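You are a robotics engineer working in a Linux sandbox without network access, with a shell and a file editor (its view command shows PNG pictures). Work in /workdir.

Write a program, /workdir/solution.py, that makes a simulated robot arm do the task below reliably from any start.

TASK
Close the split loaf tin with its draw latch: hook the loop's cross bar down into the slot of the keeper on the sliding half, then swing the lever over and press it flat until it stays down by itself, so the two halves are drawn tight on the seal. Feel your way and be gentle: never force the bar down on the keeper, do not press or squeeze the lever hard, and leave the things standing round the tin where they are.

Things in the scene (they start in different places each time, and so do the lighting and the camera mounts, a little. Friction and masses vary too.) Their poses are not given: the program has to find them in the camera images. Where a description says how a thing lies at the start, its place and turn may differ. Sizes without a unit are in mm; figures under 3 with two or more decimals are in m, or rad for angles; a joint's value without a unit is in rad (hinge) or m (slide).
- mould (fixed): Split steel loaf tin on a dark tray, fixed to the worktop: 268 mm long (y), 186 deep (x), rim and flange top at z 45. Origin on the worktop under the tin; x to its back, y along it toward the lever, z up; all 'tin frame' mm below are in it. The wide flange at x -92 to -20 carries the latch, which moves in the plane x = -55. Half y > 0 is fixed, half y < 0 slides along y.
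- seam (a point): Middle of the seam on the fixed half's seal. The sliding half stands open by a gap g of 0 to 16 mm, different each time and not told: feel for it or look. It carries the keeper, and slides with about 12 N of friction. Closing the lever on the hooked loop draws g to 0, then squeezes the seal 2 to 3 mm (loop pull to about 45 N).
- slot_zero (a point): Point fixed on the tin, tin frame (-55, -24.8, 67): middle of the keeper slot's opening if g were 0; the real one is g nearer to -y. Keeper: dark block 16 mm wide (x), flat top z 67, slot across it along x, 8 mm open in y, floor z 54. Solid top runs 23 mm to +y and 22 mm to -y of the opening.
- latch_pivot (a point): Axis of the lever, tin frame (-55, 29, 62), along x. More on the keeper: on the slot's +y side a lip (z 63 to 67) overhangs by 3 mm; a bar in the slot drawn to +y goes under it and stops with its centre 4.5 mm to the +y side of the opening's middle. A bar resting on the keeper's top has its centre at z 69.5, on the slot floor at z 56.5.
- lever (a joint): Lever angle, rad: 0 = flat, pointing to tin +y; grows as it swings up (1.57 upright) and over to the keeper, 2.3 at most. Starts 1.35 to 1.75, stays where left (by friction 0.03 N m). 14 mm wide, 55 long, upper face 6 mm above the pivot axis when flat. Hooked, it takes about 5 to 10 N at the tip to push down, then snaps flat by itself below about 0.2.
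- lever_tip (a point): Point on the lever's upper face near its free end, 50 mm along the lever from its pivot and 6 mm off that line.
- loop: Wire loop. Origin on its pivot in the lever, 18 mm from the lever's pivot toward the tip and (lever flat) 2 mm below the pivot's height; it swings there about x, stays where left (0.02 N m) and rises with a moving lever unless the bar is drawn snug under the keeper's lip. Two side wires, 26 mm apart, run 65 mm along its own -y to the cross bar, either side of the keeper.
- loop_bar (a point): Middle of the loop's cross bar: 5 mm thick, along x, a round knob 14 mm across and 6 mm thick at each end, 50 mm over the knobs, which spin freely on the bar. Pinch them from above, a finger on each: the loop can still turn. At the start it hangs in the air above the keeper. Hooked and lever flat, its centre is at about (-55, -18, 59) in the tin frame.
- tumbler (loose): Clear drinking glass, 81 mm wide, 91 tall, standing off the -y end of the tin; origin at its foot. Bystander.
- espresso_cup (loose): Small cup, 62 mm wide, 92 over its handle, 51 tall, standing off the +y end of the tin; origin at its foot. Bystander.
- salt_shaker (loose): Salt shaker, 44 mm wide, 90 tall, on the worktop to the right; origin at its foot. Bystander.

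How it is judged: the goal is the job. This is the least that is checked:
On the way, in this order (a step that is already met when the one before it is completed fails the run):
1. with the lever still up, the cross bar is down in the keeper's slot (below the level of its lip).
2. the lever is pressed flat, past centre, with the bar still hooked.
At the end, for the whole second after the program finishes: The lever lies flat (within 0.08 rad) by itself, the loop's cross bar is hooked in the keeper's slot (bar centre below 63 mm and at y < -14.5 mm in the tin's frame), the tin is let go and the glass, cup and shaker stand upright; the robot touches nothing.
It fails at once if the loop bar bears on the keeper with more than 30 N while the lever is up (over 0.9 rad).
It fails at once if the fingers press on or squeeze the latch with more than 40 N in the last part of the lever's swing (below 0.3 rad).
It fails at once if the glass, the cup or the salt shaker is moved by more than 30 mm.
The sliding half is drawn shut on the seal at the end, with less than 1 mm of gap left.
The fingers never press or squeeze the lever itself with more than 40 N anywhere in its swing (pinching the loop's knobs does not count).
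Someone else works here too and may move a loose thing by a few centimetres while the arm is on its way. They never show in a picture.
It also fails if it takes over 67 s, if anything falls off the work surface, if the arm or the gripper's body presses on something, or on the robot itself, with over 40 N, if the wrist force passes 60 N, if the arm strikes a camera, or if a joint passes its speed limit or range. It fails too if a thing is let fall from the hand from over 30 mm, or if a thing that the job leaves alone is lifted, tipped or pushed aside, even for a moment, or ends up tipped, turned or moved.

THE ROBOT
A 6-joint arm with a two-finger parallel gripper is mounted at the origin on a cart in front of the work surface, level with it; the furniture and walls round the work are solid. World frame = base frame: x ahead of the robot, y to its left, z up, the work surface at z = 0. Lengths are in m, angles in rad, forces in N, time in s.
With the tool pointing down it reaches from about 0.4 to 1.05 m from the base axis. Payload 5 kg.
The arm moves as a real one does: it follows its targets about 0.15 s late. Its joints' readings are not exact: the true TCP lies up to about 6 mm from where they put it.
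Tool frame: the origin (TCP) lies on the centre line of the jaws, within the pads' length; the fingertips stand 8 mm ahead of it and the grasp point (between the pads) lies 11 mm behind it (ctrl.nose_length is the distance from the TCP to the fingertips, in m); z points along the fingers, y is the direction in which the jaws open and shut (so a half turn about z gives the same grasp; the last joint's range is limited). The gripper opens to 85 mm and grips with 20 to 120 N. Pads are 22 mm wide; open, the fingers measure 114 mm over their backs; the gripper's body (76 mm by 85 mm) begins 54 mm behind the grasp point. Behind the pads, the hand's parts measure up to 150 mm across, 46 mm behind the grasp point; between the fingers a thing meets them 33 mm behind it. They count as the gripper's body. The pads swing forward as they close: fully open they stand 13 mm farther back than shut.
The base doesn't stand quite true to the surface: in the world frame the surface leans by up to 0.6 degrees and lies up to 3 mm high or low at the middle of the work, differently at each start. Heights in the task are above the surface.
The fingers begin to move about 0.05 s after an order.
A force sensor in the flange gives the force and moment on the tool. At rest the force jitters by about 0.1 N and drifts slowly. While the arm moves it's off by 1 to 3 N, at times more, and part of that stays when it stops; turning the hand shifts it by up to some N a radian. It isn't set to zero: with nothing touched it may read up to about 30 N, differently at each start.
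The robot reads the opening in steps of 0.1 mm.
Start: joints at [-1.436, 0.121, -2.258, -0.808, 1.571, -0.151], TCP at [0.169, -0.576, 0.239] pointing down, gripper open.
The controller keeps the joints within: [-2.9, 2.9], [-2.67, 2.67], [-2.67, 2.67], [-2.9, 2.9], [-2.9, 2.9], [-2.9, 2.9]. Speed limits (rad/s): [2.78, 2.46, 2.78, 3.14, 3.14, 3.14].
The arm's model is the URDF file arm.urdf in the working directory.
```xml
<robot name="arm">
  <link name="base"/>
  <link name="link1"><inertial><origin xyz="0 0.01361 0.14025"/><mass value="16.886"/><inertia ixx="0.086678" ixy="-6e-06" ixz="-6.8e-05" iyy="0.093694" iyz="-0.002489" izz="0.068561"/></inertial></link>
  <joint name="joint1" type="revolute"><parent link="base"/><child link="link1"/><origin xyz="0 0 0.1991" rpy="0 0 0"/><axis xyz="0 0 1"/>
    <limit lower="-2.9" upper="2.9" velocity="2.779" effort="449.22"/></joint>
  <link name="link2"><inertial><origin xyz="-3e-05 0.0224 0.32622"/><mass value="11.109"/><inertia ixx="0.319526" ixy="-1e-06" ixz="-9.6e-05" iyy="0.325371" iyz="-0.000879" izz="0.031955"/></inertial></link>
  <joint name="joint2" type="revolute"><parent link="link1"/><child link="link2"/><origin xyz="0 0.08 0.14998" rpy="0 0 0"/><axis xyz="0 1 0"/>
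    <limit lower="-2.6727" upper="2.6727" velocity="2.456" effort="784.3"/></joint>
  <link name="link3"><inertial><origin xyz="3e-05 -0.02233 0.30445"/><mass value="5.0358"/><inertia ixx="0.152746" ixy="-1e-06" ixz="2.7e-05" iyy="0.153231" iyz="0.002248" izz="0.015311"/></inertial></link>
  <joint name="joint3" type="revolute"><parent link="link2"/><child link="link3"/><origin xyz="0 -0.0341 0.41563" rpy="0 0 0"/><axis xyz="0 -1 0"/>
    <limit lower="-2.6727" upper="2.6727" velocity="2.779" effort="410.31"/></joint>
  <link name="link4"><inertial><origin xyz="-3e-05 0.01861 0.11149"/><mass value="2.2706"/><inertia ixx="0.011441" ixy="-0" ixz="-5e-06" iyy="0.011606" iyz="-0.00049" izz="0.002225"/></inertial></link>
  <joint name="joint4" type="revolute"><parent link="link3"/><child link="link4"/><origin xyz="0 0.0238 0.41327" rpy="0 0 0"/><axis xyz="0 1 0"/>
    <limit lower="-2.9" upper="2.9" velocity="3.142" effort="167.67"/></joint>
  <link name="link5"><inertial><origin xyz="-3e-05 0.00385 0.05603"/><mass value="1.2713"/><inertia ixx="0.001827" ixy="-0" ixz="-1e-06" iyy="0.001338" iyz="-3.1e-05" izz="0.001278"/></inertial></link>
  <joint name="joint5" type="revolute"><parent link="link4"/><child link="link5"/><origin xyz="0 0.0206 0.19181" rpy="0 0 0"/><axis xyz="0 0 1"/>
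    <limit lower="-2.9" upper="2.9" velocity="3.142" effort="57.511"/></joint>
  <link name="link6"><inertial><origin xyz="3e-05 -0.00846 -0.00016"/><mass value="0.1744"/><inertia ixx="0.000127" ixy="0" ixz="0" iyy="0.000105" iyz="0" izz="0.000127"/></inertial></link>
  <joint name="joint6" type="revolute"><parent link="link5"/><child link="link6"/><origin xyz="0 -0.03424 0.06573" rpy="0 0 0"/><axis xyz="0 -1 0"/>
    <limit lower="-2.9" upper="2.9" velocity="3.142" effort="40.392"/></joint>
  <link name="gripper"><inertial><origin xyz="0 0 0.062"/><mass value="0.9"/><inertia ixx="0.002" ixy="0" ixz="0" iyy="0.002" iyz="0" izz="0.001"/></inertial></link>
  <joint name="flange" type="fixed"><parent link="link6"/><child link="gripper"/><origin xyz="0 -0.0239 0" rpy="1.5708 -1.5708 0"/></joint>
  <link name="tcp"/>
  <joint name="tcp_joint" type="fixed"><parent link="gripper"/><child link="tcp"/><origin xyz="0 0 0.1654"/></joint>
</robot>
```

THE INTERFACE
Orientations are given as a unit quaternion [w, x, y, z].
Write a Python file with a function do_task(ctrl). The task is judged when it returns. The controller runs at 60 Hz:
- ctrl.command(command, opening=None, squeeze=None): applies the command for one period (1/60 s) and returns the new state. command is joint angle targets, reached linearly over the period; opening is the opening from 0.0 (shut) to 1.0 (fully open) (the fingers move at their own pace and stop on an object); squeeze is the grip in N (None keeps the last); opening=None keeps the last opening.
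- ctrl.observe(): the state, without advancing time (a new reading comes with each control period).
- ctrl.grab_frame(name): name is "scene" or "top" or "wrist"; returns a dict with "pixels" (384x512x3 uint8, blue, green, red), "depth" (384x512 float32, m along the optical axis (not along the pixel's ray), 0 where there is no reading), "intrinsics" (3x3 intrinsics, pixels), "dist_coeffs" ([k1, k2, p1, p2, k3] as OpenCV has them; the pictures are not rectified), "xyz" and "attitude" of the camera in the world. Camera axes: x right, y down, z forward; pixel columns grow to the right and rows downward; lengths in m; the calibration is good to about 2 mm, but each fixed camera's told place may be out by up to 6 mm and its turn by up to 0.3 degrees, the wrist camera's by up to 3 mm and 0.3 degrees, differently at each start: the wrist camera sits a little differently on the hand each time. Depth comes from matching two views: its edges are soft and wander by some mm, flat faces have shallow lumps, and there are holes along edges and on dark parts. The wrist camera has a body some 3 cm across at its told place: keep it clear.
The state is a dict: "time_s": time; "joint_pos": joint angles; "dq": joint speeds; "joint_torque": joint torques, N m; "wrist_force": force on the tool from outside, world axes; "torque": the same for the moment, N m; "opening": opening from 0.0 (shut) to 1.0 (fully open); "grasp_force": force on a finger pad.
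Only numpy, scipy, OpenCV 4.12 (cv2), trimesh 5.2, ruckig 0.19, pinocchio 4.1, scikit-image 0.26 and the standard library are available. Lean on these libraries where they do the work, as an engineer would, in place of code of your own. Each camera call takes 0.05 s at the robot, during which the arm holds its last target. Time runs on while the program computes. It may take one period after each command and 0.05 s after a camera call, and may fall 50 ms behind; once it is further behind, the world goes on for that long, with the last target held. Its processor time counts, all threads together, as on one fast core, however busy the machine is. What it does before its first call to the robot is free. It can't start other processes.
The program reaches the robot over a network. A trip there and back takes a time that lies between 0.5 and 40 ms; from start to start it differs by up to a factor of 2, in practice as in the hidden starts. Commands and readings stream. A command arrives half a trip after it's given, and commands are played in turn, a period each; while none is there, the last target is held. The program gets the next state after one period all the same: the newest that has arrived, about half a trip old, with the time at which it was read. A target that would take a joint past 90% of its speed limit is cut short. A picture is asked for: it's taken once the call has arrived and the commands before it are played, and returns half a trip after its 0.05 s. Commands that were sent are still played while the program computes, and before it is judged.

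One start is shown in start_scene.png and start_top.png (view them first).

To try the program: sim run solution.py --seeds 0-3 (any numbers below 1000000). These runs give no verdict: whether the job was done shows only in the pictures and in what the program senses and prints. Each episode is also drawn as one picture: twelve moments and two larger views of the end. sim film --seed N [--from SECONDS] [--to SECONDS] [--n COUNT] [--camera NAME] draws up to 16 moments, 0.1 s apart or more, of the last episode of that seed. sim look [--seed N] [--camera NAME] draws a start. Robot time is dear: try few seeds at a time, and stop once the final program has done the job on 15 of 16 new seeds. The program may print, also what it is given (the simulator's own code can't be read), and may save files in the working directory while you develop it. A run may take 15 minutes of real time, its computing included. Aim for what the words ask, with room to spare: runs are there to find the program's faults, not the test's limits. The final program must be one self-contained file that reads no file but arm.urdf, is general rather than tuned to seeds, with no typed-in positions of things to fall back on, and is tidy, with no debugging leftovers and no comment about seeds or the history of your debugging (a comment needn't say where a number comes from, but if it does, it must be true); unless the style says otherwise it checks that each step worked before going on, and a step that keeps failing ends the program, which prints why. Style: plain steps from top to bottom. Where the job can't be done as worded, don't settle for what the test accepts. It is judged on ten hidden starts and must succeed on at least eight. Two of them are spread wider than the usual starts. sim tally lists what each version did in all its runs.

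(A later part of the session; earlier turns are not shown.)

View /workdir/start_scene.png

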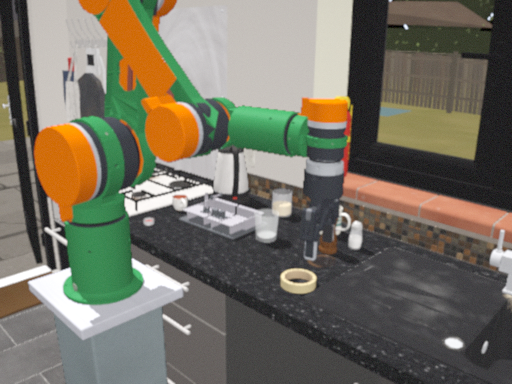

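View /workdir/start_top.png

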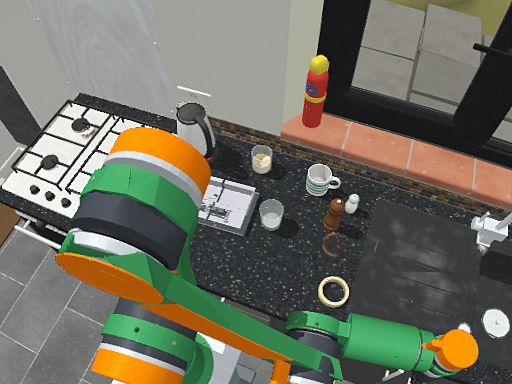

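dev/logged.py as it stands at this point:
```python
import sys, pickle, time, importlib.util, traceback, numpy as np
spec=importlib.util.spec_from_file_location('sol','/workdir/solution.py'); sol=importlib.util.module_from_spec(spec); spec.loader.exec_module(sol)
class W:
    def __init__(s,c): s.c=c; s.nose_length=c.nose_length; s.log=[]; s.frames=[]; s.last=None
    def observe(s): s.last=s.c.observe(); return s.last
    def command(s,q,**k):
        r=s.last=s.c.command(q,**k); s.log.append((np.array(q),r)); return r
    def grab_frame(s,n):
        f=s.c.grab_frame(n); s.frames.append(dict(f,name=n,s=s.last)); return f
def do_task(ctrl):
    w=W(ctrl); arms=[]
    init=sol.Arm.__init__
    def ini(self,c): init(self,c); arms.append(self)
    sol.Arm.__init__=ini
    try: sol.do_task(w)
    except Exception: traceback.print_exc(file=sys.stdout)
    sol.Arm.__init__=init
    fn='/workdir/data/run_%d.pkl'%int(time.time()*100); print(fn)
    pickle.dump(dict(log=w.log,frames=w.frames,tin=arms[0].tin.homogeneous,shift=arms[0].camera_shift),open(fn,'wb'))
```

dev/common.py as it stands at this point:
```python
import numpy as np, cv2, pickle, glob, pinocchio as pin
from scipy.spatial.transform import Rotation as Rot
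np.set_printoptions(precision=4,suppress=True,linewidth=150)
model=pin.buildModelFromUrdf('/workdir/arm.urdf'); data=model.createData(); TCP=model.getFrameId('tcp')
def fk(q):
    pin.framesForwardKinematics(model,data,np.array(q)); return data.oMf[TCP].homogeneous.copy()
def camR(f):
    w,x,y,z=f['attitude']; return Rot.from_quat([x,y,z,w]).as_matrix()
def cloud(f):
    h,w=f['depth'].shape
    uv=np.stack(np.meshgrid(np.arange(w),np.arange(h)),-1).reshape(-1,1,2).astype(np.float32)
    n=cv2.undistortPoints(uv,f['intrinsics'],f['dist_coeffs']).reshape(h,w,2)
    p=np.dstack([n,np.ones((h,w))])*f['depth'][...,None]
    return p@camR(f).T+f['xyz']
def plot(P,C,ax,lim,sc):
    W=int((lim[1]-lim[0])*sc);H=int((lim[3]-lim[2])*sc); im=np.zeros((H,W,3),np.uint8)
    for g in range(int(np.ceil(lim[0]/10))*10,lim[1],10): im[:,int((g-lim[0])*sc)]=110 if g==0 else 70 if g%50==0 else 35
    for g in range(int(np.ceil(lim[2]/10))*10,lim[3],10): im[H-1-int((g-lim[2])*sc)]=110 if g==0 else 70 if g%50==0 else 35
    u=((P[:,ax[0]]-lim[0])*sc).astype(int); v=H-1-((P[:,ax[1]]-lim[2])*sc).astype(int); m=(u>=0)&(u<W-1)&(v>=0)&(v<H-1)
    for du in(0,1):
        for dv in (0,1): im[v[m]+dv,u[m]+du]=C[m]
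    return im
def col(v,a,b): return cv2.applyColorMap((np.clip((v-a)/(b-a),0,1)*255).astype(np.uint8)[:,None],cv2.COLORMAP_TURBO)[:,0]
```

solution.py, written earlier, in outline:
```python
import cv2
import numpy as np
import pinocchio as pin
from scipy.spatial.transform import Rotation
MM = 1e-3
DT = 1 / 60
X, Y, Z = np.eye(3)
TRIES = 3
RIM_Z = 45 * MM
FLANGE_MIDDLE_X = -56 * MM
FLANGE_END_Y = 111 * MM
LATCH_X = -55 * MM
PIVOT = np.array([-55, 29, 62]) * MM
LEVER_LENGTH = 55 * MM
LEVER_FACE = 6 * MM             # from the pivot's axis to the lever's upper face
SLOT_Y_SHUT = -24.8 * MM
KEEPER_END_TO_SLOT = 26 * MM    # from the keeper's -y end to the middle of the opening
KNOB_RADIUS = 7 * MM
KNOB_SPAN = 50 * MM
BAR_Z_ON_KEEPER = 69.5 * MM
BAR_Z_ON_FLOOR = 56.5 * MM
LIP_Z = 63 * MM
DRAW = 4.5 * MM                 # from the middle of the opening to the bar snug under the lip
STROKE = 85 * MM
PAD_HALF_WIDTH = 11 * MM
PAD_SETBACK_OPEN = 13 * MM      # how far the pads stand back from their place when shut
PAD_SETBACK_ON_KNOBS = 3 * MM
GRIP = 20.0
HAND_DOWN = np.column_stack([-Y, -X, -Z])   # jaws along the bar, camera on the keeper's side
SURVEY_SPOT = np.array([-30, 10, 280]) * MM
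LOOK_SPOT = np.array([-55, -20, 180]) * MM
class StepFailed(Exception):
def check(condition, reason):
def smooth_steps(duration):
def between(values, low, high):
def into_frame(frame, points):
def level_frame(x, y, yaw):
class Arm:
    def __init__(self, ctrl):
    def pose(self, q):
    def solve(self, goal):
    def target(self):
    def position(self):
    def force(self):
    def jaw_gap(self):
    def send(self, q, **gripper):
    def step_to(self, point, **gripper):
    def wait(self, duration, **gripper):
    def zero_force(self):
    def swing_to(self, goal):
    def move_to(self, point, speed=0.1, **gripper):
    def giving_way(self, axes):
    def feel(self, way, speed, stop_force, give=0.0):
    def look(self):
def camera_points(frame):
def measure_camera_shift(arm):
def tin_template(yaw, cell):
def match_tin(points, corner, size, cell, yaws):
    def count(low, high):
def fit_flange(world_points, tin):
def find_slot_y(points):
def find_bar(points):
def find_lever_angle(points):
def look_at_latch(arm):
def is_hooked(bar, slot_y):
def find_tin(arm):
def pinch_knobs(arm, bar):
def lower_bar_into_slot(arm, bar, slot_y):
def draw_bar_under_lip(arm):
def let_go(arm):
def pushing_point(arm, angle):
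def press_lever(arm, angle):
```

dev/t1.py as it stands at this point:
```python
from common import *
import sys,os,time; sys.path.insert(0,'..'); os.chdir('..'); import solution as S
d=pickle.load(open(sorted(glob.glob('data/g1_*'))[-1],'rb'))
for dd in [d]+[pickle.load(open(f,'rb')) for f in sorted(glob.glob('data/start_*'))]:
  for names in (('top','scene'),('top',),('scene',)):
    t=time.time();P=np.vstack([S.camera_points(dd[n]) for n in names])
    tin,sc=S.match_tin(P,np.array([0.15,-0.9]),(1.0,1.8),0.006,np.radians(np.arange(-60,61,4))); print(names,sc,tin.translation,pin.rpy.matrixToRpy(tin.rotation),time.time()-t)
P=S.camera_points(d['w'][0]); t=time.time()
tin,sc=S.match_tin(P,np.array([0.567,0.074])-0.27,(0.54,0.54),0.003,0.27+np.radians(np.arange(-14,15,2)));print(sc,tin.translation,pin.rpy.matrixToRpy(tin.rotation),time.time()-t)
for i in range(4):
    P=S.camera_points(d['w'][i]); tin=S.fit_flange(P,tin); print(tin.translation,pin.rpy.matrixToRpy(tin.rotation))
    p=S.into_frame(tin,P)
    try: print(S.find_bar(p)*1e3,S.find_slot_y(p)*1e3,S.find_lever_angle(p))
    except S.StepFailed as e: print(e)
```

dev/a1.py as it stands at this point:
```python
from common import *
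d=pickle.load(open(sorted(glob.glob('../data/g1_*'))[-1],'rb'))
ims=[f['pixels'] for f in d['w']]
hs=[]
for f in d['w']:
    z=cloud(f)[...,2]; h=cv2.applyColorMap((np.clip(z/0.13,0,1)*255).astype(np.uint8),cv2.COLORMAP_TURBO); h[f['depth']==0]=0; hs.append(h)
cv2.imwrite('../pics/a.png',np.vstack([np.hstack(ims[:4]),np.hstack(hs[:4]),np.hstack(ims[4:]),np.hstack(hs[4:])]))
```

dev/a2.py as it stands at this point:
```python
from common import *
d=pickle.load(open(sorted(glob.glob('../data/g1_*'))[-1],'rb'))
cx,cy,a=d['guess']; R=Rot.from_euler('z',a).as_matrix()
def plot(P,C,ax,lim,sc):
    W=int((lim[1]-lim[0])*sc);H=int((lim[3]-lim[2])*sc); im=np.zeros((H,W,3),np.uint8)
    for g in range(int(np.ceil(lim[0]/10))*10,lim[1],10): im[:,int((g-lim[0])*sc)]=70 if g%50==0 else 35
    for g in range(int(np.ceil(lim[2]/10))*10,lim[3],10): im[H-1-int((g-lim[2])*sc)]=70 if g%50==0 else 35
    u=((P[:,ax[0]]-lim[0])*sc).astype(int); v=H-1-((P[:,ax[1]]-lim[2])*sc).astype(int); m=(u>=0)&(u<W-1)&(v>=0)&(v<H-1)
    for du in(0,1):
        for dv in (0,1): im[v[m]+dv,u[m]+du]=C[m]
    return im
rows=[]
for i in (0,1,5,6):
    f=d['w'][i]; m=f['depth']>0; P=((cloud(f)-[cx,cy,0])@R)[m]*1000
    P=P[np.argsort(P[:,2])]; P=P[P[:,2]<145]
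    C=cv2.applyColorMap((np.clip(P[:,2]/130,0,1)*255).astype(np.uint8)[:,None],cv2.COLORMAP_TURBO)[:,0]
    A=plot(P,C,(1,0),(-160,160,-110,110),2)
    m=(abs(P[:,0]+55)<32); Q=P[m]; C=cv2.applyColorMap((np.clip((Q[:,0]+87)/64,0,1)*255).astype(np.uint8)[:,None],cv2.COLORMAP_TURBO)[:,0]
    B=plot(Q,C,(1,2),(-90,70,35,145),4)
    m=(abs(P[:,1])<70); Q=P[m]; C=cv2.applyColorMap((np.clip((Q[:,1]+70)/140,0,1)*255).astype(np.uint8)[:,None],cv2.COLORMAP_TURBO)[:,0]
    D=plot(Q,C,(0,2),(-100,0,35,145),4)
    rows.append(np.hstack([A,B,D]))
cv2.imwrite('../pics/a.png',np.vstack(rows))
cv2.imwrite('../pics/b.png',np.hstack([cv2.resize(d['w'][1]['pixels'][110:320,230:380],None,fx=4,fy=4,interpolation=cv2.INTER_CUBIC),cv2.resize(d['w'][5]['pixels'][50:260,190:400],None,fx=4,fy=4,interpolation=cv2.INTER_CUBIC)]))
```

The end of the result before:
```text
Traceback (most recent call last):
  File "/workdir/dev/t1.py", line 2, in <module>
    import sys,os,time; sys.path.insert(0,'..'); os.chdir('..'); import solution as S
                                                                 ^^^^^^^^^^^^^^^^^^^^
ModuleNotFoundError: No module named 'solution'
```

```bash
cd /workdir/dev; sed -i "s#insert(0,'..')#insert(0,'/workdir')#" t1.py; python t1.py
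```

```text
('top', 'scene') 0.6413884 [0.567 0.081 0.   ] [ 0.     -0.      0.2793] 0.3834986686706543
('top',) 0.6890762 [0.567 0.081 0.   ] [ 0.     -0.      0.2793] 0.1349959373474121
('scene',) 0.20837261 [ 0.645 -0.027  0.   ] [ 0.      0.     -1.0472] 0.07524251937866211
('top', 'scene') 0.65881455 [0.567 0.081 0.   ] [ 0.     -0.      0.2793] 0.11793637275695801
('top',) 0.6754217 [0.567 0.081 0.   ] [ 0.     -0.      0.2793] 0.08983278274536133
('scene',) 0.20566502 [ 0.645 -0.027  0.   ] [ 0.      0.     -1.0472] 0.07381582260131836
('top', 'scene') 0.81922007 [ 0.549 -0.123  0.   ] [ 0.      0.     -0.2793] 0.11523962020874023
('top',) 0.82441974 [ 0.549 -0.123  0.   ] [ 0.      0.     -0.2793] 0.08033275604248047
('scene',) 0.30553976 [ 0.543 -0.129  0.   ] [ 0.      0.     -0.2793] 0.07746720314025879
0.8477896 [0.5625 0.0755 0.    ] [ 0.   -0.    0.27] 0.12299036979675293
[ 0.5623  0.0772 -0.0029] [0.0061 0.     0.2836]
[-55.4002 -20.5194 116.8929] -35.91913614479173 1.4467226216018925
[ 0.562   0.0766 -0.0024] [ 0.0055 -0.      0.2838]
[-55.1388 -19.8872 117.7625] -35.459279585309304 1.417179558635876
[ 0.5617  0.0777 -0.0021] [ 0.0059 -0.      0.2853]
[-55.5757 -21.1301 117.679 ] -36.21477246767436 1.4558690579358817
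[ 0.5615  0.0767 -0.0023] [ 0.0056 -0.      0.2907]
the two knobs do not line up
```

```bash
cd /workdir; time sim run dev/logged.py --seeds 1
```

```text
seed 1: ran (35.39 s)
  peaks (forces smoothed over 0.04 s; joint_speed as a share of its limit): {'wrist_N': 15.11, 'joint_speed': 0.48}
  printed:
    shift [1.54280065 1.06880535 0.        ]
    coarse 0.6352639 [0.567 0.081 0.   ] [ 0.         -0.          0.27925268]
    fine 0.8305255 [ 0.56196681  0.07466762 -0.00300833] [6.26341834e-03 1.17574259e-06 2.86357976e-01]
    close [ 0.56131506  0.07526589 -0.00246853] [5.06209212e-03 1.27149426e-05 2.84512802e-01]
     5.5 s: bar at [-55.2 -20.3 117.6] mm, gap 10.4 mm, lever 1.43 rad
    pinch 0.04916065573770492 21.029152572155 [-6.05255408  1.11169189 -1.17990452] [-9.27574983e-04  1.28894248e-08  3.33502385e-09]
    down True [-55.26530674 -35.68831229  57.5374545 ] -0.03522610836331153 [-5.70075851  4.31101936 13.84450192]
    draw True [-0.17118735  3.40179632  1.4635287 ] [  0.81709448 -11.77959494  -3.11106003]
    21.8 s: bar at [-56.2 -31.6  58.3] mm, gap 10.7 mm, lever 1.65 rad
    press True [ 0.15425897 -0.83255685  0.5630302 ] [-5.57395177  0.5856418  11.28246123]
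    34.0 s: bar at [-56.2 -17.6  60.4] mm, gap -1.4 mm, lever -0.00 rad
    /workdir/data/run_179921957680.pkl
seed 1 drawn, picture: /workdir/pics/film_4_1.png
1 run

real	1m18.990s
user	0m0.054s
sys	0m0.005s
```

View /workdir/pics/film_4_1.png

```bash
cd /workdir/dev; cat > pl.py <<'E'
from common import *
import sys
fn=sys.argv[1] if len(sys.argv)>1 and sys.argv[1]!='-' else sorted(glob.glob('../data/run_*'))[-1]
d=pickle.load(open(fn,'rb')); T=d['tin']; R=T[:3,:3]
t=np.array([s['time_s'] for q,s in d['log']])
pc=np.array([(fk(q)[:3,3]-T[:3,3])@R for q,s in d['log']])*1e3
pm=np.array([(fk(s['joint_pos'])[:3,3]-T[:3,3])@R for q,s in d['log']])*1e3
F=np.array([s['wrist_force'] for q,s in d['log']])@R
g=np.array([[s['opening']*85-50,s['grasp_force']] for q,s in d['log']])
t0,t1=(float(sys.argv[2]),float(sys.argv[3])) if len(sys.argv)>3 else (5,t[-1])
F-=F[(t>5.2)&(t<5.6)].mean(0)
W=1800
def pan(series,lo,hi,step,H=300):
    im=np.full((H,W,3),255,np.uint8)
    for v in np.arange(np.ceil(lo/step)*step,hi,step):
        y=int(H-(v-lo)/(hi-lo)*H); cv2.line(im,(0,y),(W,y),(215,215,215) if v else (120,120,120)); cv2.putText(im,'%g'%v,(2,y),0,.4,(0,0,0))
    for v in range(int(t0)+1,int(t1)+1):
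        x=int((v-t0)/(t1-t0)*W); cv2.line(im,(x,0),(x,H),(215,215,215)); cv2.putText(im,str(v),(x,H-3),0,.4,(0,0,0))
    for s,c in zip(series,[(0,0,255),(0,160,0),(255,0,0),(150,150,255),(120,220,120),(255,170,170)]):
        cv2.polylines(im,[np.c_[(t-t0)/(t1-t0)*W,H-(s-lo)/(hi-lo)*H].astype(np.int32)],False,c,1,cv2.LINE_AA)
    im[-1]=0; return im
cv2.imwrite('../pics/a.png',np.vstack([pan(list(pm.T)+list(pc.T),-70,190,20),pan((pc-pm).T,-3,3,.5),pan(F.T,-20,20,5,400),pan(g.T,-5,35,5,200)]))
E
python pl.py
```

View /workdir/pics/a.png

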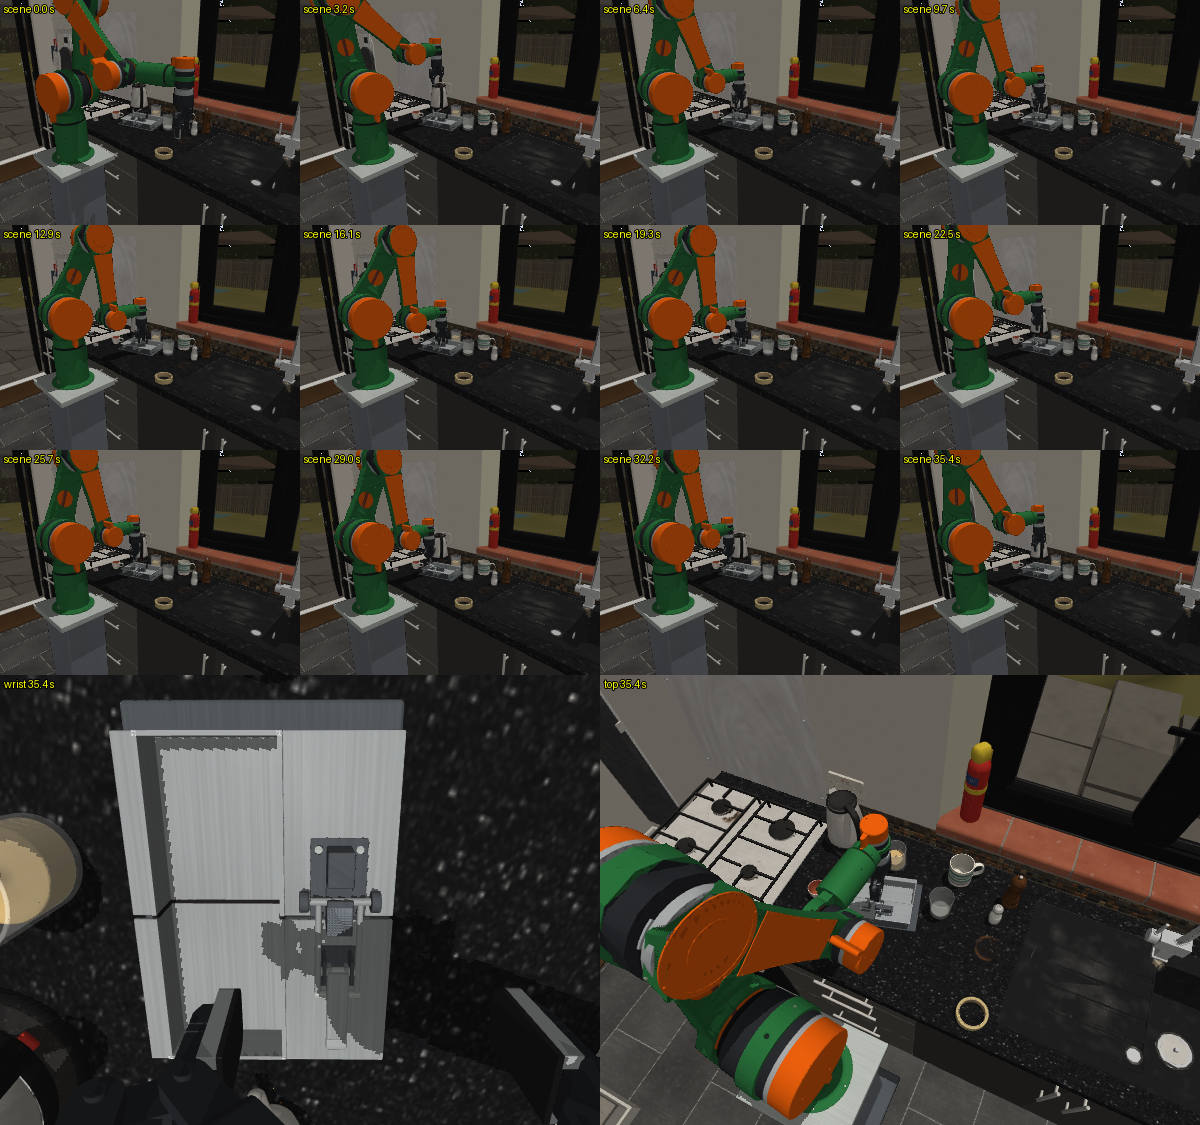

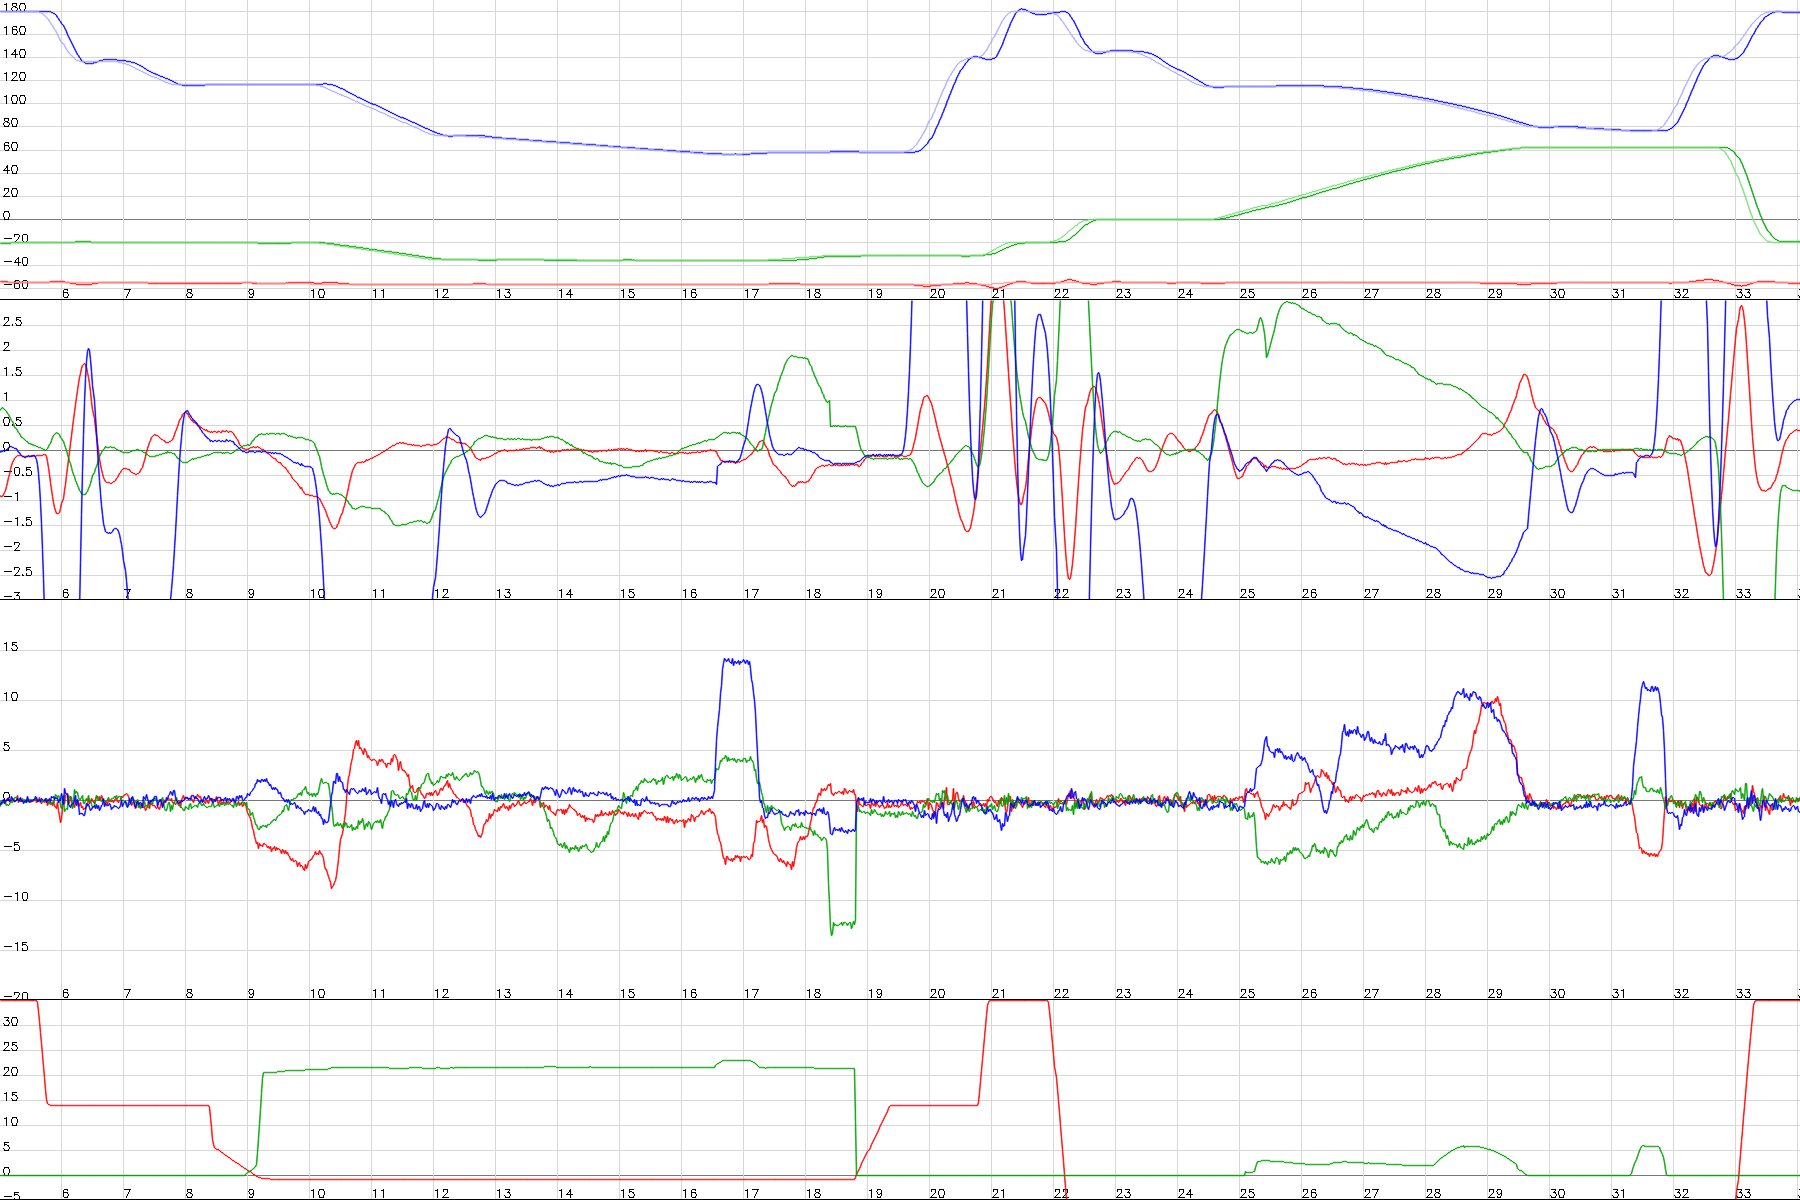

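```bash
cd /workdir; for s in $(seq 10 29); do sim look --seed $s --camera top; done > /tmp/looks.txt; python - <<'E'
import cv2,numpy as np
fs=[l.split()[-1] for l in open('/tmp/looks.txt')]
ims=[cv2.resize(cv2.imread(f)[110:280,150:380],None,fx=1.6,fy=1.6,interpolation=cv2.INTER_CUBIC) for f in fs]
for i,im in enumerate(ims): cv2.putText(im,str(10+i),(5,25),0,.8,(0,255,255),2)
cv2.imwrite('pics/b.png',np.vstack([np.hstack(ims[i:i+5]) for i in range(0,20,5)]))
E
cat > dev/t2.py <<'E'
from common import *
import sys,os,time; sys.path.insert(0,'/workdir'); os.chdir('..'); import solution as S
class C:
    def observe(s): return dict(joint_pos=np.array([0,0.1,-2.3,-0.8,1.57,1.2]))
a=S.Arm(C()); a.model.upperPositionLimit=np.ones(6)*4
for r in (.38,.40,.42,.44,.46,.5):
    print(r,[round(a.solve(pin.SE3(S.HAND_DOWN,np.array([r,0,z])))[2],2) for z in (.055,.12,.18,.28,.35)])
d=pickle.load(open(sorted(glob.glob('data/run_*'))[-1],'rb')); tin=pin.SE3(d['tin']); rows=[]
for f in d['frames'][-3:]:
    P=S.into_frame(tin,S.camera_points(f)+fk(f['s']['joint_pos'])[:3,:3]@d['shift'])*1e3
    A=P[abs(P[:,0]+55)<5]; B=P[abs(abs(P[:,0]+55)-22.5)<4.5]
    rows.append(np.hstack([plot(A,col(A[:,0],-62,-48),(1,2),(-70,90,40,130),6),plot(B,col(B[:,0],-85,-25),(1,2),(-70,30,40,130),6)]))
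cv2.imwrite('pics/a.png',np.vstack(rows))
E
cd dev; python t2.py
```

View /workdir/pics/b.png

View /workdir/pics/a.png

```text
0.38 [np.float64(-2.82), np.float64(-2.87), np.float64(-2.84), np.float64(-2.68), np.float64(-2.53)]
0.4 [np.float64(-2.78), np.float64(-2.82), np.float64(-2.8), np.float64(-2.65), np.float64(-2.5)]
0.42 [np.float64(-2.73), np.float64(-2.77), np.float64(-2.75), np.float64(-2.61), np.float64(-2.47)]
0.44 [np.float64(-2.69), np.float64(-2.72), np.float64(-2.7), np.float64(-2.57), np.float64(-2.44)]
0.46 [np.float64(-2.64), np.float64(-2.67), np.float64(-2.65), np.float64(-2.53), np.float64(-2.41)]
0.5 [np.float64(-2.54), np.float64(-2.57), np.float64(-2.55), np.float64(-2.45), np.float64(-2.34)]
```

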